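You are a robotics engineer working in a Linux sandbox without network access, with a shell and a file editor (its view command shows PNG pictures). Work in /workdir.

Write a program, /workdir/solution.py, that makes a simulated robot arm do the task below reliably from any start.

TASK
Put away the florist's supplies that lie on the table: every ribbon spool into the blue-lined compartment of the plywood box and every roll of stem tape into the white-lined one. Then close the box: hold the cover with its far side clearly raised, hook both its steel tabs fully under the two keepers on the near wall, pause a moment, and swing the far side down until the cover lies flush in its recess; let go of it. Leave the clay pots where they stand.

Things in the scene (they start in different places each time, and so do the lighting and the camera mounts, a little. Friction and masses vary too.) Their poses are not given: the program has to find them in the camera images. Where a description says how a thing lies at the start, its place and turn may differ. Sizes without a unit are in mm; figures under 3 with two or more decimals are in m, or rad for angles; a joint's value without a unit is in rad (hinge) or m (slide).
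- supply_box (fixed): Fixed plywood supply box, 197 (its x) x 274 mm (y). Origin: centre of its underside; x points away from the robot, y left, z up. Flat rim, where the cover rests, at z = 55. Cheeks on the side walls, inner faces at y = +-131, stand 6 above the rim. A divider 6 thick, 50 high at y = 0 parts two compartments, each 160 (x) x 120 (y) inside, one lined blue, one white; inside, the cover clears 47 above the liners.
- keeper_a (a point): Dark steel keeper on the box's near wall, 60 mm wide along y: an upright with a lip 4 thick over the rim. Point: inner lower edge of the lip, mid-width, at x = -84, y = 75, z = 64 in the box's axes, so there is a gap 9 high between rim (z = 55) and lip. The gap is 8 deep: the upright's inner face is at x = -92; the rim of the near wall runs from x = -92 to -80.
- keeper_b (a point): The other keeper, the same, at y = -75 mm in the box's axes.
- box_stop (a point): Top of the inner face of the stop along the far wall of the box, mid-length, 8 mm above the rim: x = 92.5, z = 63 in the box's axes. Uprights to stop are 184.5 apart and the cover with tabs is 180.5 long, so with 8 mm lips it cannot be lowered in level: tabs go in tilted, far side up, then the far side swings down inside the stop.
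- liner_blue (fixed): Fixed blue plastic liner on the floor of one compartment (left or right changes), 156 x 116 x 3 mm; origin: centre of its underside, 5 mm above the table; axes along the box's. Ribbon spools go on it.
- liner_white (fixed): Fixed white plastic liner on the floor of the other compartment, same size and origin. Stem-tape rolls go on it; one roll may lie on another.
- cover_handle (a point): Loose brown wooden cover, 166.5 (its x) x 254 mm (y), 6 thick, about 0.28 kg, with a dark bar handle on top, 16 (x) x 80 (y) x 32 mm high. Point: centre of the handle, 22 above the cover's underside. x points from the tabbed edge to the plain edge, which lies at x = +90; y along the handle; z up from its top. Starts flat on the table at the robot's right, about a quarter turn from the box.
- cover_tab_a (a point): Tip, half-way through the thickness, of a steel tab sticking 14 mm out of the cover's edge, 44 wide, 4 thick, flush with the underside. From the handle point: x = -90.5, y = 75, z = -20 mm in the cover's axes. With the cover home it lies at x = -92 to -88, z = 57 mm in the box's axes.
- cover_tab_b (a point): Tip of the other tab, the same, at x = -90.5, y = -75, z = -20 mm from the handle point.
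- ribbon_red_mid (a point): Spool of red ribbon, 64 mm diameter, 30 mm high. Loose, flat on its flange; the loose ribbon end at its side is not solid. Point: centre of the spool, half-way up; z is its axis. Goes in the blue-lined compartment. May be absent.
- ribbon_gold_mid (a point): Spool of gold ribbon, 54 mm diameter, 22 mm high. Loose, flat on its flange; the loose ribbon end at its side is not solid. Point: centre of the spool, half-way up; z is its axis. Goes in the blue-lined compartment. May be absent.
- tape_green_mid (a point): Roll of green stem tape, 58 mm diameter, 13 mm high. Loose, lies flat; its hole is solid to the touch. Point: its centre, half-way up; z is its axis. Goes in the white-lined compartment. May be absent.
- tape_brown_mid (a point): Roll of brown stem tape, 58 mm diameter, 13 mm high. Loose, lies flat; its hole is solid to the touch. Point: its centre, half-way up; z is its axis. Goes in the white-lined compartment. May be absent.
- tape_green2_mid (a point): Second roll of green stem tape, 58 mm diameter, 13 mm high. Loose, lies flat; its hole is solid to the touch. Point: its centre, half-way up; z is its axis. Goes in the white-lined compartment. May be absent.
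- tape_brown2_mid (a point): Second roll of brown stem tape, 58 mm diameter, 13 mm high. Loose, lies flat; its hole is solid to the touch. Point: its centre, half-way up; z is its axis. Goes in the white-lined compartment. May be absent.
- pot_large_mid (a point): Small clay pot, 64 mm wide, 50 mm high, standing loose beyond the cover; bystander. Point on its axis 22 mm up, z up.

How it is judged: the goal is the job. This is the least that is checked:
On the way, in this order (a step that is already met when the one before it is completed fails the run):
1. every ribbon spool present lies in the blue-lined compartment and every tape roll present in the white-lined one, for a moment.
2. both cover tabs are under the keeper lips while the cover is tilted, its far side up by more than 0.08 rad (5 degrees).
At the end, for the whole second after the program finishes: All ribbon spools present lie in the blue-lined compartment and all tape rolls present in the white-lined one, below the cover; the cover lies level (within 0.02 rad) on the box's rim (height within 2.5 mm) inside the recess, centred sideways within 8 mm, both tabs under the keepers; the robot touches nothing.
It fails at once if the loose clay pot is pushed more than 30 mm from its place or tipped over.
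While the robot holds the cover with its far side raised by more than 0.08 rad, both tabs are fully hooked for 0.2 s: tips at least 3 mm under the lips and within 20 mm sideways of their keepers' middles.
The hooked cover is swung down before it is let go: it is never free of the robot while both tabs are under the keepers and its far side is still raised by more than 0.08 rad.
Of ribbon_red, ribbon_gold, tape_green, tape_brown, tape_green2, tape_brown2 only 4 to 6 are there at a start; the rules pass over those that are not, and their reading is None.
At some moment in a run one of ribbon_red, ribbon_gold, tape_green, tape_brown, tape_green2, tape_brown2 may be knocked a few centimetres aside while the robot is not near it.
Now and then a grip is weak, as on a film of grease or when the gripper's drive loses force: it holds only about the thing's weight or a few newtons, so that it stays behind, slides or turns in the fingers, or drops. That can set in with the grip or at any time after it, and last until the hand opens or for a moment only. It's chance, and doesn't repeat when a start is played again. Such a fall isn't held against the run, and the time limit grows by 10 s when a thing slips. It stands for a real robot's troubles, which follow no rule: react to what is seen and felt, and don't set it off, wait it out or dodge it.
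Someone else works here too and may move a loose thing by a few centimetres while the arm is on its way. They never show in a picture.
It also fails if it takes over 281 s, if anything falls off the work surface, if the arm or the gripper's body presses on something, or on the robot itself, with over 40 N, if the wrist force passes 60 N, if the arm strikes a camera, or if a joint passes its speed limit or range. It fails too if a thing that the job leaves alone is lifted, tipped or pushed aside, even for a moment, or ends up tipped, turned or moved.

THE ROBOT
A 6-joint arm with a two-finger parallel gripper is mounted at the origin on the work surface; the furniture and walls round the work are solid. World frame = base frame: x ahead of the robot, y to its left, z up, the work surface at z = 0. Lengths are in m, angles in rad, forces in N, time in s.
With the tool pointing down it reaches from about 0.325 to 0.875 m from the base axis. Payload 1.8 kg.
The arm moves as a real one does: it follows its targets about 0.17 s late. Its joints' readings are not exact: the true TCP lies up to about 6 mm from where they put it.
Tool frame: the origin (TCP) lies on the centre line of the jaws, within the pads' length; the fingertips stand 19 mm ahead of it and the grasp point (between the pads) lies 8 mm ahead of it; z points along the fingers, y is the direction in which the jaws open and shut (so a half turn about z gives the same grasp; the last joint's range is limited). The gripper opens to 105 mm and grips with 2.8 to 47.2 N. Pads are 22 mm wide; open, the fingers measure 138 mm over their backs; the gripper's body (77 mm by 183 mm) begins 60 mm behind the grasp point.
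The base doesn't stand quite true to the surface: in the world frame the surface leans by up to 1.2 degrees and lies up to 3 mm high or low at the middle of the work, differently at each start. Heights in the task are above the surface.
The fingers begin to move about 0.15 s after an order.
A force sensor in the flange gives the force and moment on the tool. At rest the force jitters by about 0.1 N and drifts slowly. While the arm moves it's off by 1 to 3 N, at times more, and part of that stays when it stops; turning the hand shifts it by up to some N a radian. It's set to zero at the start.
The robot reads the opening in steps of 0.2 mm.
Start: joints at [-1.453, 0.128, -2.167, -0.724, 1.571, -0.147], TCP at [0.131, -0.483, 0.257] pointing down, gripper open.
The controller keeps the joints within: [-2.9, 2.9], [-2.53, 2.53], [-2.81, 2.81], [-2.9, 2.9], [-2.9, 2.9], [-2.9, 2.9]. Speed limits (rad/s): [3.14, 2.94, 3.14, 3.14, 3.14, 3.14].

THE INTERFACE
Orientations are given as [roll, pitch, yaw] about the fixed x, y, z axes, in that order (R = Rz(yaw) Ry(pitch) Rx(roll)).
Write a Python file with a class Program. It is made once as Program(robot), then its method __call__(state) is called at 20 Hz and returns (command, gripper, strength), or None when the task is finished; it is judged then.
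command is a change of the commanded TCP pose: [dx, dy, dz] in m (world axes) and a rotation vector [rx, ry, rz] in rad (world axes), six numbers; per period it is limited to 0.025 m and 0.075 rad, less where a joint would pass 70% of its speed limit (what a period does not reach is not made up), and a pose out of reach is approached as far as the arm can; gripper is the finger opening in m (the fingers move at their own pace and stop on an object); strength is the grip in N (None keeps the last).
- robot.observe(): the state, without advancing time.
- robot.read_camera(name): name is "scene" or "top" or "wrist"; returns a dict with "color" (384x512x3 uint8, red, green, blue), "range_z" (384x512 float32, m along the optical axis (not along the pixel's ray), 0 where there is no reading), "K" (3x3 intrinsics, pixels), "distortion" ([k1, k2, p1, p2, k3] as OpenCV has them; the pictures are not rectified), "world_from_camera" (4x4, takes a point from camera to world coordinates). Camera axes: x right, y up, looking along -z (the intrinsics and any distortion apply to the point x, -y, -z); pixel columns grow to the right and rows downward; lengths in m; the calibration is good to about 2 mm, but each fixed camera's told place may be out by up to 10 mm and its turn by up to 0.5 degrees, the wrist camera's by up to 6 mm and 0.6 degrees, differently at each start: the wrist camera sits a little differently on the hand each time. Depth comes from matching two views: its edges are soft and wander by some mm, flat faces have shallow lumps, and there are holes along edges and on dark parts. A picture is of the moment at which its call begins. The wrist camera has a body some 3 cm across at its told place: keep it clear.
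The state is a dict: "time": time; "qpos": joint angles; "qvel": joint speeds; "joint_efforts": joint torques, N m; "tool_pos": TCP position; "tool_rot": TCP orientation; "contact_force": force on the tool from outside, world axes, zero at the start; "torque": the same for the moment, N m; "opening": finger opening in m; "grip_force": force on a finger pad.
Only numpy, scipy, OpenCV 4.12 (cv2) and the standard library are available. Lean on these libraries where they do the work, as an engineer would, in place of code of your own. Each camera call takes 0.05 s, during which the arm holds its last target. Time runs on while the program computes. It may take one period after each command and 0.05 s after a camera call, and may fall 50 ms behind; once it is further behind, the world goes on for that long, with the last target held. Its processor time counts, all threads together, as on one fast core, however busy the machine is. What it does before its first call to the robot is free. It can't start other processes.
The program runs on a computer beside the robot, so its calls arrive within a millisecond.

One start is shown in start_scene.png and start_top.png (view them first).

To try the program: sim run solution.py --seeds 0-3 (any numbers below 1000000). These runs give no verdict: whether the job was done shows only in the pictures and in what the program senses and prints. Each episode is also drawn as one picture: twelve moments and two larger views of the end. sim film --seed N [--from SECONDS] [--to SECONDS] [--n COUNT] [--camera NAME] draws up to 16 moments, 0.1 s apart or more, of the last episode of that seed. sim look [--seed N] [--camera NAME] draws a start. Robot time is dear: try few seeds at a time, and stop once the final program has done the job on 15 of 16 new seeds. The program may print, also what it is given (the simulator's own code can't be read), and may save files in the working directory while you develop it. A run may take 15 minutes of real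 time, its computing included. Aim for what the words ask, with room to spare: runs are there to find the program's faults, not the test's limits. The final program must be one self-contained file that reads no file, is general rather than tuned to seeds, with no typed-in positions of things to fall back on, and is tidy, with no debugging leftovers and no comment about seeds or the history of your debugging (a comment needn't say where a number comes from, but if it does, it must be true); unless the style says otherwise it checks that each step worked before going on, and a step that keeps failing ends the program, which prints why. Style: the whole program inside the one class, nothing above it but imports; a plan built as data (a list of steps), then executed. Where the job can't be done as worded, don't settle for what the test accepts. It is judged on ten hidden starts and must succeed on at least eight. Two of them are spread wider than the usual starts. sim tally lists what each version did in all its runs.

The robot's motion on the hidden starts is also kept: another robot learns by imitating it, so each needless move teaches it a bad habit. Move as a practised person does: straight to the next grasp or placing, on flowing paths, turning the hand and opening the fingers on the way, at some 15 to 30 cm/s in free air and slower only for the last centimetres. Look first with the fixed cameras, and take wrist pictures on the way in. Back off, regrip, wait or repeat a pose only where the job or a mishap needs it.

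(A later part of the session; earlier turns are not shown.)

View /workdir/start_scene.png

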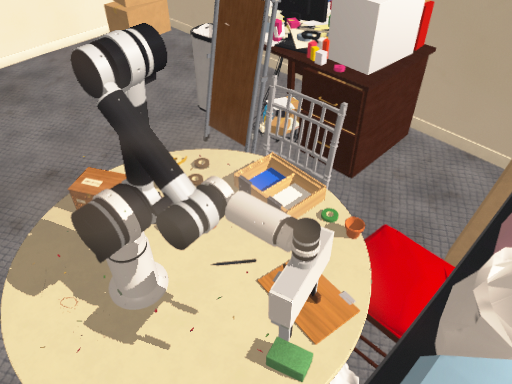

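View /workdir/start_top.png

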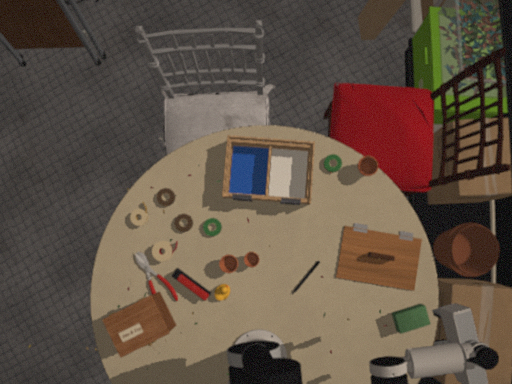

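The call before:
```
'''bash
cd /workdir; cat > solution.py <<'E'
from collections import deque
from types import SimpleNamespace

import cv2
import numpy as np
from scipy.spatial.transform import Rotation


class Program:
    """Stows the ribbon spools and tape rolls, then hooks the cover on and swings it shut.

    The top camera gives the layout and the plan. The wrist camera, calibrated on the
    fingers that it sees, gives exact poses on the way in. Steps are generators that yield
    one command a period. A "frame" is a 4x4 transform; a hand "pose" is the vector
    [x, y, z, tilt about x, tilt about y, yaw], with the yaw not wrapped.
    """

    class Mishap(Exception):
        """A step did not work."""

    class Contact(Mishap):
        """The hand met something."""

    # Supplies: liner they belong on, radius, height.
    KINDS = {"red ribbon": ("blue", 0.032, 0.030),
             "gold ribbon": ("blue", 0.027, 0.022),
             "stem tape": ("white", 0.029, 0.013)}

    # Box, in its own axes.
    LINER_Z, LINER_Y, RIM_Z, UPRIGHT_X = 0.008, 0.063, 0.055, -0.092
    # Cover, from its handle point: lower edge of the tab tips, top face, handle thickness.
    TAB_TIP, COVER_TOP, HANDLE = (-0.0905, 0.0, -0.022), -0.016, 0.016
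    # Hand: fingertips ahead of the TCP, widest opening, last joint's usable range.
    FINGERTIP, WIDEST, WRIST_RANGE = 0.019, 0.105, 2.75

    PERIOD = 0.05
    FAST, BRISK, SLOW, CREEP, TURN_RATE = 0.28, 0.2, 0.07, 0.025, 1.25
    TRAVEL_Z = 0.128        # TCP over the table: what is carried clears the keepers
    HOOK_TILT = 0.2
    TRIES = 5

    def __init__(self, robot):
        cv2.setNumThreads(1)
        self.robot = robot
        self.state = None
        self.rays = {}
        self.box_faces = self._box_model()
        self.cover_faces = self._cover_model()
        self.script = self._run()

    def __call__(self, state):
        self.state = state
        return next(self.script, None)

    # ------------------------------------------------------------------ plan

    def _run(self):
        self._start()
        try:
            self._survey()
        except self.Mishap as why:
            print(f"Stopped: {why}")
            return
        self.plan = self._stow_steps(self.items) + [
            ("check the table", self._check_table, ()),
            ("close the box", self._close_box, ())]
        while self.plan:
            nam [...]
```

```text
0 0.18 fix [ 3.18 -2.21  1.52 -0.29  0.65  0.13] box [538.7   -6.28   1.54   0.67   0.19  -9.46] -1 cover [ 372.09 -344.55   20.47   -0.73    1.57 -152.59]
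   0.50 red ribbon [ 0.61 -0.33] 22.3 [0.63 0.41 0.35]
   0.61 stem tape [ 0.65 -0.23] 11.9 [0.49 0.41 0.37]
   0.54 gold ribbon [ 0.65 -0.23] 12.3 [0.49 0.42 0.37]
   0.78 stem tape [0.31 0.03] 19.7 [0.66 0.44 0.37]
   0.84 gold ribbon [0.31 0.03] 19.7 [0.68 0.46 0.39]
   0.51 red ribbon [0.31 0.03] 19.6 [0.68 0.47 0.4 ]
   0.51 red ribbon [0.31 0.03] 18.3 [0.66 0.45 0.39]
   0.77 red ribbon [0.3 0.1] 18.4 [0.58 0.38 0.3 ]
   0.54 gold ribbon [0.2  0.12] 17.2 [0.99 0.89 0.4 ]
   0.58 stem tape [0.21 0.12] 15.4 [1.01 0.85 0.36]
   0.63 stem tape [0.38 0.21] 18.3 [1.13 1.1  1.05]
   0.73 gold ribbon [0.38 0.21] 17.8 [1.13 1.1  1.05]
   0.54 red ribbon [0.38 0.21] 19.1 [1.13 1.1  1.04]
   0.47 gold ribbon [0.63 0.19] 26.2 [1.12 1.09 1.03]
   0.82 red ribbon [0.64 0.19] 29.5 [1.13 1.1  1.05]
   0.76 stem tape [0.5  0.35] 12.2 [0.49 0.41 0.37]
   0.59 gold ribbon [0.5  0.35] 12.1 [0.5  0.43 0.39]
1 0.18 fix [ 2.67  3.88  0.53 -0.05  1.08  0.18] box [537.52 -29.05  -4.74   0.36   0.99   8.82] -1 cover [ 381.64 -331.89   18.14    0.18   -0.42  162.65]
   0.61 red ribbon [ 0.59 -0.32] 21.6 [0.48 0.33 0.31]
   0.58 gold ribbon [ 0.64 -0.23] 12.3 [0.35 0.69 0.49]
   0.81 stem tape [ 0.64 -0.23] 12.0 [0.35 0.69 0.48]
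   0.72 stem tape [0.3  0.04] 18.2 [0.65 0.42 0.39]
   0.85 gold ribbon [0.3  0.04] 18.2 [0.65 0.43 0.39]
   0.48 red ribbon [0.3  0.04] 18.2 [0.65 0.43 0.39]
   0.45 gold ribbon [0.28 0.11] 23.2 [0.59 0.38 0.32]
   0.81 red ribbon [0.29 0.11] 21.6 [0.57 0.37 0.3 ]
   0.57 stem tape [0.2  0.13] 15.9 [1.   0.86 0.41]
   0.66 gold ribbon [0.2  0.13] 15.4 [1.   0.89 0.41]
   0.54 gold ribbon [0.62 0.18] 12.1 [0.48 0.41 0.38]
   0.64 stem tape [0.62 0.18] 12.0 [0.48 0.41 0.38]
   0.67 stem tape [0.46 0.21] 9.3 [0.48 0.41 0.38]
   0.47 red ribbon [0.53 0.24] 16.9 [1.02 1.02 0.95]
   0.84 gold ribbon [0.54 0.25] 18.7 [1.12 1.09 1.03]
   0.85 stem tape [0.54 0.25] 18.7 [1.12 1.1  1.04]
   0.78 red ribbon [0.42 0.3 ] 31.8 [1.12 1.09 1.04]
   0.49 gold ribbon [0.44 0.29] 26.2 [1.1  1.07 1.02]
   0.62 stem tape [0.53 0.34] 11.0 [0.35 0.68 0.48]
   0.47 gold ribbon [0.53 0.34] 11.4 [0.34 0.68 0.47]
2 0.17 fix [ 4.46 -1.17 -1.39  0.29  0.6  -0.09] box [519.83  -0.98   4.41   0.95  -0.31  -7.35] -1 cover [ 325.4  -357.12   18.7     0.66   -2.33  172.55]
   0.58 red ribbon [ 0.6  -0.34] 19.7 [0.6  0.37 0.31]
   0.49 stem tape [ 0.6  -0.33] 16.0 [0.73 0.47 0.4 ]
   0.53 gold ribbon [ 0.65 -0.23] 11.4 [0.35 0.67 0.46]
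   0.76 stem tape [ 0.65 -0.23] 11.7 [0.35 0.67 0.46]
   0.82 gold ribbon [0.31 0.03] 16.4 [0.63 0.48 0.41]
   0.78 stem tape [0.31 0.03] 16.6 [0.62 0.45 0.41]
   0.79 red ribbon [0.3 0.1] 22.8 [0.48 0.3  0.27]
   0.51 gold ribbon [0.3 0.1] 19.2 [0.54 0.35 0.3 ]
   0.68 gold ribbon [0.21 0.12] 17.5 [0.96 0.81 0.37]
   0.55 stem tape [0.21 0.12] 17.9 [0.98 0.81 0.37]
   0.47 red ribbon [0.22 0.13] 17.6 [1.02 0.91 0.45]
   0.65 red ribbon [0.48 0.22] 21.6 [1.14 1.12 1.06]
   0.65 red ribbon [0.48 0.22] 21.8 [1.14 1.11 1.06]
   0.83 gold ribbon [0.48 0.22] 21.8 [1.14 1.12 1.06]
   0.55 stem tape [0.48 0.23] 21.8 [1.14 1.11 1.06]
   0.62 gold ribbon [0.38 0.31] 11.5 [0.49 0.42 0.38]
   0.59 gold ribbon [0.56 0.31] 12.3 [0.49 0.42 0.37]
   0.68 stem tape [0.57 0.31] 12.3 [0.49 0.42 0.37]
   0.80 stem tape [0.38 0.32] 11.9 [0.49 0.42 0.37]
   0.86 red ribbon [0.48 0.36] 31.1 [1.15 1.12 1.06]
   0.47 gold ribbon [0.48 0.37] 24.1 [1.14 1.11 1.05]
   0.47 gold ribbon [0.38 0.44] 11.1 [0.36 0.68 0.47]
   0.63 stem tape [0.38 0.44] 11.2 [0.36 0.68 0.48]
3 0.15 fix [-0.9  -0.2   2.66 -0.16  0.35  0.11] box [574.3  -19.6    2.77  -0.06  -0.95   2.34] -1 cover [ 393.04 -326.47   21.7    -2.02   -0.07  163.  ]
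   0.60 red ribbon [ 0.6  -0.34] 21.2 [0.56 0.38 0.33]
   0.47 gold ribbon [ 0.6  -0.34] 18.3 [0.63 0.42 0.35]
   0.47 stem tape [ 0.61 -0.34] 18.4 [0.69 0.46 0.39]
   0.72 red ribbon [ 0.66 -0.25] 27.0 [1.11 1.09 1.04]
   0.60 gold ribbon [ 0.66 -0.24] 26.3 [1.12 1.09 1.04]
   0.86 gold ribbon [0.31 0.02] 19.6 [0.63 0.42 0.36]
   0.73 stem tape [0.31 0.02] 19.6 [0.63 0.42 0.36]
   0.52 red ribbon [0.31 0.02] 19.4 [0.63 0.42 0.37]
   0.65 stem tape [0.2  0.11] 16.9 [0.97 0.86 0.37]
   0.65 gold ribbon [0.2  0.11] 16.5 [0.97 0.83 0.38]
   0.65 red ribbon [0.29 0.1 ] 20.3 [0.58 0.37 0.32]
   0.53 gold ribbon [0.4  0.17] 11.6 [0.48 0.4  0.36]
   0.73 stem tape [0.4  0.18] 11.5 [0.48 0.41 0.36]
   0.54 red ribbon [0.48 0.17] 19.3 [1.12 1.09 1.03]
   0.54 red ribbon [0.48 0.17] 19.3 [1.12 1.09 1.04]
   0.64 stem tape [0.48 0.17] 19.3 [1.12 1.09 1.03]
   0.54 red ribbon [0.49 0.17] 19.4 [1.12 1.09 1.04]
   0.54 red ribbon [0.49 0.17] 19.6 [1.13 1.1  1.04]
   0.54 red ribbon [0.49 0.17] 20.0 [1.13 1.1  1.04]
   0.86 gold ribbon [0.49 0.17] 20.2 [1.12 1.09 1.04]
   0.54 red ribbon [0.49 0.17] 18.5 [1.12 1.09 1.04]
   0.46 gold ribbon [0.6  0.23] 11.0 [0.36 0.68 0.48]
   0.75 stem tape [0.6  0.23] 10.8 [0.35 0.68 0.47]
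   0.56 gold ribbon [0.45 0.36] 12.2 [0.37 0.68 0.48]
   0.66 stem tape [0.45 0.36] 12.2 [0.36 0.68 0.48]
4 0.16 fix [-0.82 -0.67 -5.42  0.11  0.72  0.32] box [524.11   3.65  -6.    -0.22   0.83  -6.95] -1 cover [ 336.85 -342.19   19.78   -0.09    0.43 -156.57]
   0.59 red ribbon [ 0.59 -0.32] 21.9 [0.59 0.35 0.29]
   0.62 gold ribbon [ 0.63 -0.24] 24.6 [1.01 1.03 1.03]
   0.71 red ribbon [ 0.64 -0.24] 26.4 [1.02 1.03 1.03]
   0.78 stem tape [0.3  0.04] 19.4 [0.66 0.41 0.35]
   0.85 gold ribbon [0.3  0.04] 19.5 [0.68 0.44 0.35]
   0.68 red ribbon [0.28 0.11] 19.1 [0.51 0.29 0.24]
   0.58 stem tape [0.2  0.13] 13.4 [0.94 0.81 0.33]
   0.52 gold ribbon [0.2  0.13] 13.1 [0.95 0.81 0.33]
   0.74 stem tape [0.34 0.33] 11.7 [0.39 0.68 0.46]
   0.56 gold ribbon [0.34 0.33] 11.5 [0.39 0.68 0.46]
   0.47 gold ribbon [0.45 0.32] 11.7 [0.54 0.4  0.36]
   0.71 stem tape [0.45 0.33] 11.9 [0.55 0.41 0.36]
   0.60 gold ribbon [0.38 0.4 ] 12.1 [0.39 0.68 0.47]
   0.75 stem tape [0.39 0.41] 11.6 [0.38 0.68 0.47]
5 0.16 fix [-3.99 -1.68 -3.37  0.12  0.73 -0.22] box [571.74 -76.06   1.78   0.98   0.14  -2.79] 1 cover [ 368.24 -357.31   19.06    0.55   -1.73  168.17]
   0.60 red ribbon [ 0.59 -0.33] 22.8 [0.62 0.38 0.31]
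   0.48 red ribbon [0.3  0.03] 18.4 [0.68 0.47 0.38]
   0.48 red ribbon [0.3  0.03] 19.1 [0.64 0.43 0.36]
   0.79 stem tape [0.31 0.03] 19.1 [0.64 0.41 0.32]
   0.85 gold ribbon [0.31 0.03] 19.1 [0.64 0.41 0.34]
   0.48 red ribbon [0.31 0.03] 19.1 [0.64 0.42 0.36]
   0.77 red ribbon [0.29 0.1 ] 17.7 [0.53 0.29 0.25]
   0.64 stem tape [0.2  0.12] 19.1 [0.7  0.52 0.29]
   0.74 gold ribbon [0.2  0.12] 18.2 [0.71 0.53 0.28]
   0.65 stem tape [0.44 0.15] 10.1 [0.4  0.68 0.47]
   0.69 stem tape [0.64 0.16] 10.3 [0.39 0.68 0.47]
   0.73 stem tape [0.41 0.25] 10.6 [0.55 0.39 0.36]
   0.65 stem tape [0.55 0.29] 13.4 [0.55 0.4  0.36]
   0.59 gold ribbon [0.55 0.28] 12.8 [0.56 0.4  0.37]
   0.80 stem tape [0.45 0.33] 18.6 [1.01 1.02 1.02]
   0.82 gold ribbon [0.45 0.33] 18.6 [1.01 1.03 1.03]
6 0.16 fix [ 0.16 -2.19  3.74 -0.03  0.45  0.19] box [575.28 -68.86   9.72  -0.11   0.66  -2.2 ] 1 cover [ 317.34 -366.74   34.31    1.39    0.56  176.13]
   0.64 red ribbon [ 0.6  -0.33] 21.3 [0.58 0.38 0.36]
   0.81 stem tape [0.3  0.03] 18.8 [0.66 0.48 0.44]
   0.77 gold ribbon [0.3  0.03] 18.9 [0.68 0.49 0.45]
   0.61 stem tape [0.2  0.11] 20.6 [0.95 0.83 0.41]
   0.78 gold ribbon [0.2  0.11] 20.6 [0.95 0.83 0.41]
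   0.68 red ribbon [0.29 0.1 ] 17.3 [0.56 0.41 0.36]
   0.87 red ribbon [0.49 0.14] 29.2 [1.02 1.03 1.05]
   0.45 gold ribbon [0.49 0.14] 27.2 [1.01 1.02 1.04]
   0.46 gold ribbon [0.49 0.16] 25.8 [1.01 1.02 1.03]
   0.53 stem tape [0.39 0.24] 12.3 [0.46 0.71 0.52]
   0.61 gold ribbon [0.39 0.25] 13.1 [0.46 0.72 0.52]
   0.49 gold ribbon [0.56 0.26] 11.0 [0.46 0.71 0.53]
   0.72 stem tape [0.57 0.27] 11.1 [0.47 0.72 0.55]
   0.60 stem tape [0.36 0.33] 10.2 [0.55 0.45 0.41]
7 0.19 fix [0.69 1.37 0.84 0.2  1.47 0.4 ] box [594.27  -6.59   4.16   0.93  -1.03  -3.94] -1 cover [ 385.51 -335.57   16.53    2.12    0.42 -149.28]
   0.52 red ribbon [ 0.61 -0.33] 18.7 [0.49 0.33 0.29]
   0.48 stem tape [ 0.61 -0.33] 17.7 [0.6  0.4  0.35]
   0.74 stem tape [ 0.57 -0.22] 11.7 [0.49 0.4  0.36]
   0.55 gold ribbon [ 0.57 -0.22] 12.2 [0.49 0.4  0.36]
   0.82 stem tape [0.3  0.03] 17.8 [0.66 0.44 0.39]
   0.83 gold ribbon [0.31 0.03] 17.7 [0.61 0.42 0.37]
   0.54 gold ribbon [0.2  0.12] 13.6 [0.93 0.83 0.36]
   0.78 red ribbon [0.29 0.1 ] 24.1 [0.47 0.3  0.25]
   0.45 stem tape [0.29 0.11] 20.5 [0.66 0.44 0.38]
   0.48 stem tape [0.2  0.12] 13.7 [0.93 0.81 0.35]
   0.69 stem tape [0.63 0.2 ] 9.6 [0.34 0.67 0.46]
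   0.48 gold ribbon [0.24 0.26] 19.4 [0.87 0.33 0.37]
   0.61 red ribbon [0.37 0.31] 19.7 [1.02 1.1  1.05]
   0.61 red ribbon [0.37 0.31] 19.3 [1.01 1.1  1.04]
   0.61 red ribbon [0.37 0.31] 20.3 [1.02 1.1  1.05]
   0.61 red ribbon [0.37 0.31] 19.9 [1.01 1.1  1.04]
   0.82 gold ribbon [0.37 0.31] 20.3 [1.01 1.1  1.04]
   0.61 red ribbon [0.37 0.31] 19.7 [1.01 1.1  1.04]
   0.70 stem tape [0.37 0.32] 20.3 [1.01 1.1  1.04]
   0.86 red ribbon [0.52 0.33] 27.5 [1.01 1.1  1.04]
   0.58 gold ribbon [0.44 0.4 ] 11.8 [0.48 0.4  0.35]
   0.76 stem tape [0.44 0.41] 11.8 [0.49 0.4  0.35]
8 0.17 fix [ 1.13  1.77  0.95  0.53  0.43 -0.13] box [544.46 -33.45   8.39  -0.11   0.45   4.32] 1 cover [ 323.78 -384.83   32.13   -0.47   -0.34 -175.67]
   0.47 stem tape [ 0.59 -0.34] 17.3 [0.68 0.42 0.35]
   0.60 gold ribbon [ 0.6  -0.34] 22.7 [0.6  0.33 0.3 ]
   0.61 red ribbon [ 0.6  -0.34] 25.3 [0.56 0.32 0.28]
   0.63 stem tape [ 0.65 -0.24] 9.5 [0.42 0.67 0.49]
   0.74 stem tape [0.31 0.03] 16.7 [0.66 0.4  0.34]
   0.73 gold ribbon [0.31 0.03] 16.1 [0.66 0.4  0.34]
   0.54 stem tape [0.2  0.11] 11.9 [0.95 0.78 0.37]
   0.78 red ribbon [0.29 0.1 ] 21.0 [0.52 0.28 0.24]
   0.49 gold ribbon [0.2  0.12] 12.3 [0.98 0.87 0.38]
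   0.84 stem tape [0.54 0.16] 12.5 [0.4  0.67 0.47]
   0.71 gold ribbon [0.54 0.16] 12.3 [0.4  0.67 0.47]
   0.68 stem tape [0.47 0.29] 12.1 [0.56 0.4  0.36]
   0.54 gold ribbon [0.47 0.29] 12.1 [0.56 0.4  0.36]
   0.74 stem tape [0.38 0.32] 18.2 [1.02 1.04 1.04]
   0.84 gold ribbon [0.38 0.32] 18.1 [1.02 1.04 1.04]
9 0.21 fix [ 0.25 -2.72  0.68  0.06  0.14 -0.08] box [581.99  12.17  -2.75  -0.48   0.7    3.27] 1 cover [ 434.41 -304.57   23.87    1.21   -0.83 -167.8 ]
   0.56 gold ribbon [ 0.61 -0.33] 22.0 [0.6  0.39 0.34]
   0.61 red ribbon [ 0.61 -0.33] 22.9 [0.5  0.31 0.29]
   0.45 stem tape [ 0.61 -0.33] 21.9 [0.7  0.51 0.43]
   0.69 stem tape [0.32 0.04] 18.8 [0.58 0.4  0.34]
   0.79 gold ribbon [0.32 0.03] 18.2 [0.58 0.4  0.34]
   0.56 red ribbon [0.32 0.04] 18.9 [0.61 0.42 0.35]
   0.56 red ribbon [0.32 0.04] 18.9 [0.63 0.42 0.36]
   0.56 red ribbon [0.32 0.03] 18.3 [0.63 0.42 0.37]
   0.75 red ribbon [0.31 0.11] 23.4 [0.64 0.4  0.34]
   0.55 gold ribbon [0.21 0.13] 15.7 [0.93 0.82 0.35]
   0.55 stem tape [0.21 0.13] 15.6 [0.94 0.83 0.36]
   0.62 stem tape [0.58 0.22] 10.4 [0.49 0.41 0.35]
   0.49 stem tape [0.26 0.26] 19.6 [0.74 0.43 0.45]
   0.55 gold ribbon [0.26 0.26] 21.5 [0.75 0.44 0.46]
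   0.65 stem tape [0.41 0.26] 10.2 [0.36 0.68 0.47]
   0.45 gold ribbon [0.53 0.36] 11.2 [0.36 0.68 0.47]
   0.66 stem tape [0.53 0.36] 11.7 [0.36 0.68 0.46]
   0.78 gold ribbon [0.45 0.4 ] 17.5 [1.01 1.09 1.04]
   0.78 stem tape [0.45 0.4 ] 18.0 [1.01 1.09 1.04]
10 0.23 fix [ 3.27  3.48 -2.8  -0.12  0.46  0.28] box [531.51  67.42   4.61   0.79   0.93  -7.13] -1 cover [ 362.5  -321.16   23.3    -1.05    1.73 -169.99]
   0.61 red ribbon [ 0.59 -0.33] 20.1 [0.6  0.39 0.33]
   0.47 stem tape [ 0.6  -0.32] 18.5 [0.67 0.47 0.39]
   0.51 gold ribbon [ 0.6  -0.32] 20.5 [0.66 0.44 0.37]
   0.66 stem tape [ 0.56 -0.17] 10.9 [0.39 0.69 0.5 ]
   0.75 stem tape [0.3  0.04] 20.7 [0.76 0.56 0.5 ]
   0.80 gold ribbon [0.3  0.04] 20.4 [0.78 0.57 0.51]
   0.52 gold ribbon [0.2  0.12] 14.3 [0.66 0.61 0.4 ]
   0.80 red ribbon [0.29 0.1 ] 21.7 [0.61 0.44 0.41]
   0.49 gold ribbon [0.29 0.1 ] 21.0 [0.65 0.47 0.43]
   0.55 stem tape [0.2  0.12] 13.2 [0.66 0.6  0.38]
   0.78 stem tape [0.37 0.2 ] 10.6 [0.44 0.71 0.54]
   0.56 stem tape [0.37 0.3 ] 11.7 [0.54 0.49 0.46]
   0.47 gold ribbon [0.37 0.3 ] 11.9 [0.53 0.48 0.45]
   0.83 gold ribbon [0.57 0.31] 17.3 [1.09 1.08 1.03]
   0.60 gold ribbon [0.46 0.32] 13.1 [0.53 0.48 0.44]
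   0.65 stem tape [0.46 0.32] 12.3 [0.55 0.49 0.46]
   0.79 stem tape [0.57 0.32] 17.5 [1.09 1.08 1.03]
11 0.23 fix [ 4.91 -2.23 -2.64  0.68  0.7   0.05] box [551.93 -41.6   -0.18  -0.45  -0.21  -7.47] 1 cover [ 314.04 -372.95   22.94    0.89    0.56  159.77]
   0.62 red ribbon [ 0.58 -0.33] 22.8 [0.59 0.37 0.3 ]
   0.52 gold ribbon [ 0.59 -0.32] 21.2 [0.6  0.38 0.3 ]
   0.51 stem tape [ 0.59 -0.32] 15.6 [0.6  0.39 0.33]
   0.87 gold ribbon [ 0.5  -0.25] 18.1 [1.12 1.1  1.04]
   0.76 stem tape [ 0.5  -0.25] 18.2 [1.12 1.1  1.05]
   0.83 gold ribbon [0.29 0.03] 17.7 [0.72 0.48 0.39]
   0.79 stem tape [0.29 0.03] 18.0 [0.71 0.47 0.38]
   0.78 red ribbon [0.28 0.1 ] 21.8 [0.49 0.33 0.3 ]
   0.45 stem tape [0.28 0.09] 21.2 [0.68 0.44 0.39]
   0.61 stem tape [0.19 0.12] 18.1 [1.   0.86 0.38]
   0.76 gold ribbon [0.19 0.12] 17.8 [1.   0.87 0.36]
   0.49 gold ribbon [0.19 0.18] 19.3 [0.86 0.38 0.41]
   0.67 stem tape [0.42 0.15] 10.4 [0.49 0.42 0.37]
   0.78 stem tape [0.34 0.24] 11.1 [0.48 0.4  0.36]
   0.78 stem tape [0.59 0.23] 10.6 [0.36 0.68 0.48]
   0.59 gold ribbon [0.5  0.28] 11.8 [0.36 0.68 0.48]
   0.74 stem tape [0.5  0.28] 11.7 [0.35 0.68 0.48]
   0.75 red ribbon [0.42 0.36] 30.2 [1.12 1.11 1.04]
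   0.47 gold ribbon [0.43 0.37] 26.7 [1.11 1.08 1.03]
```

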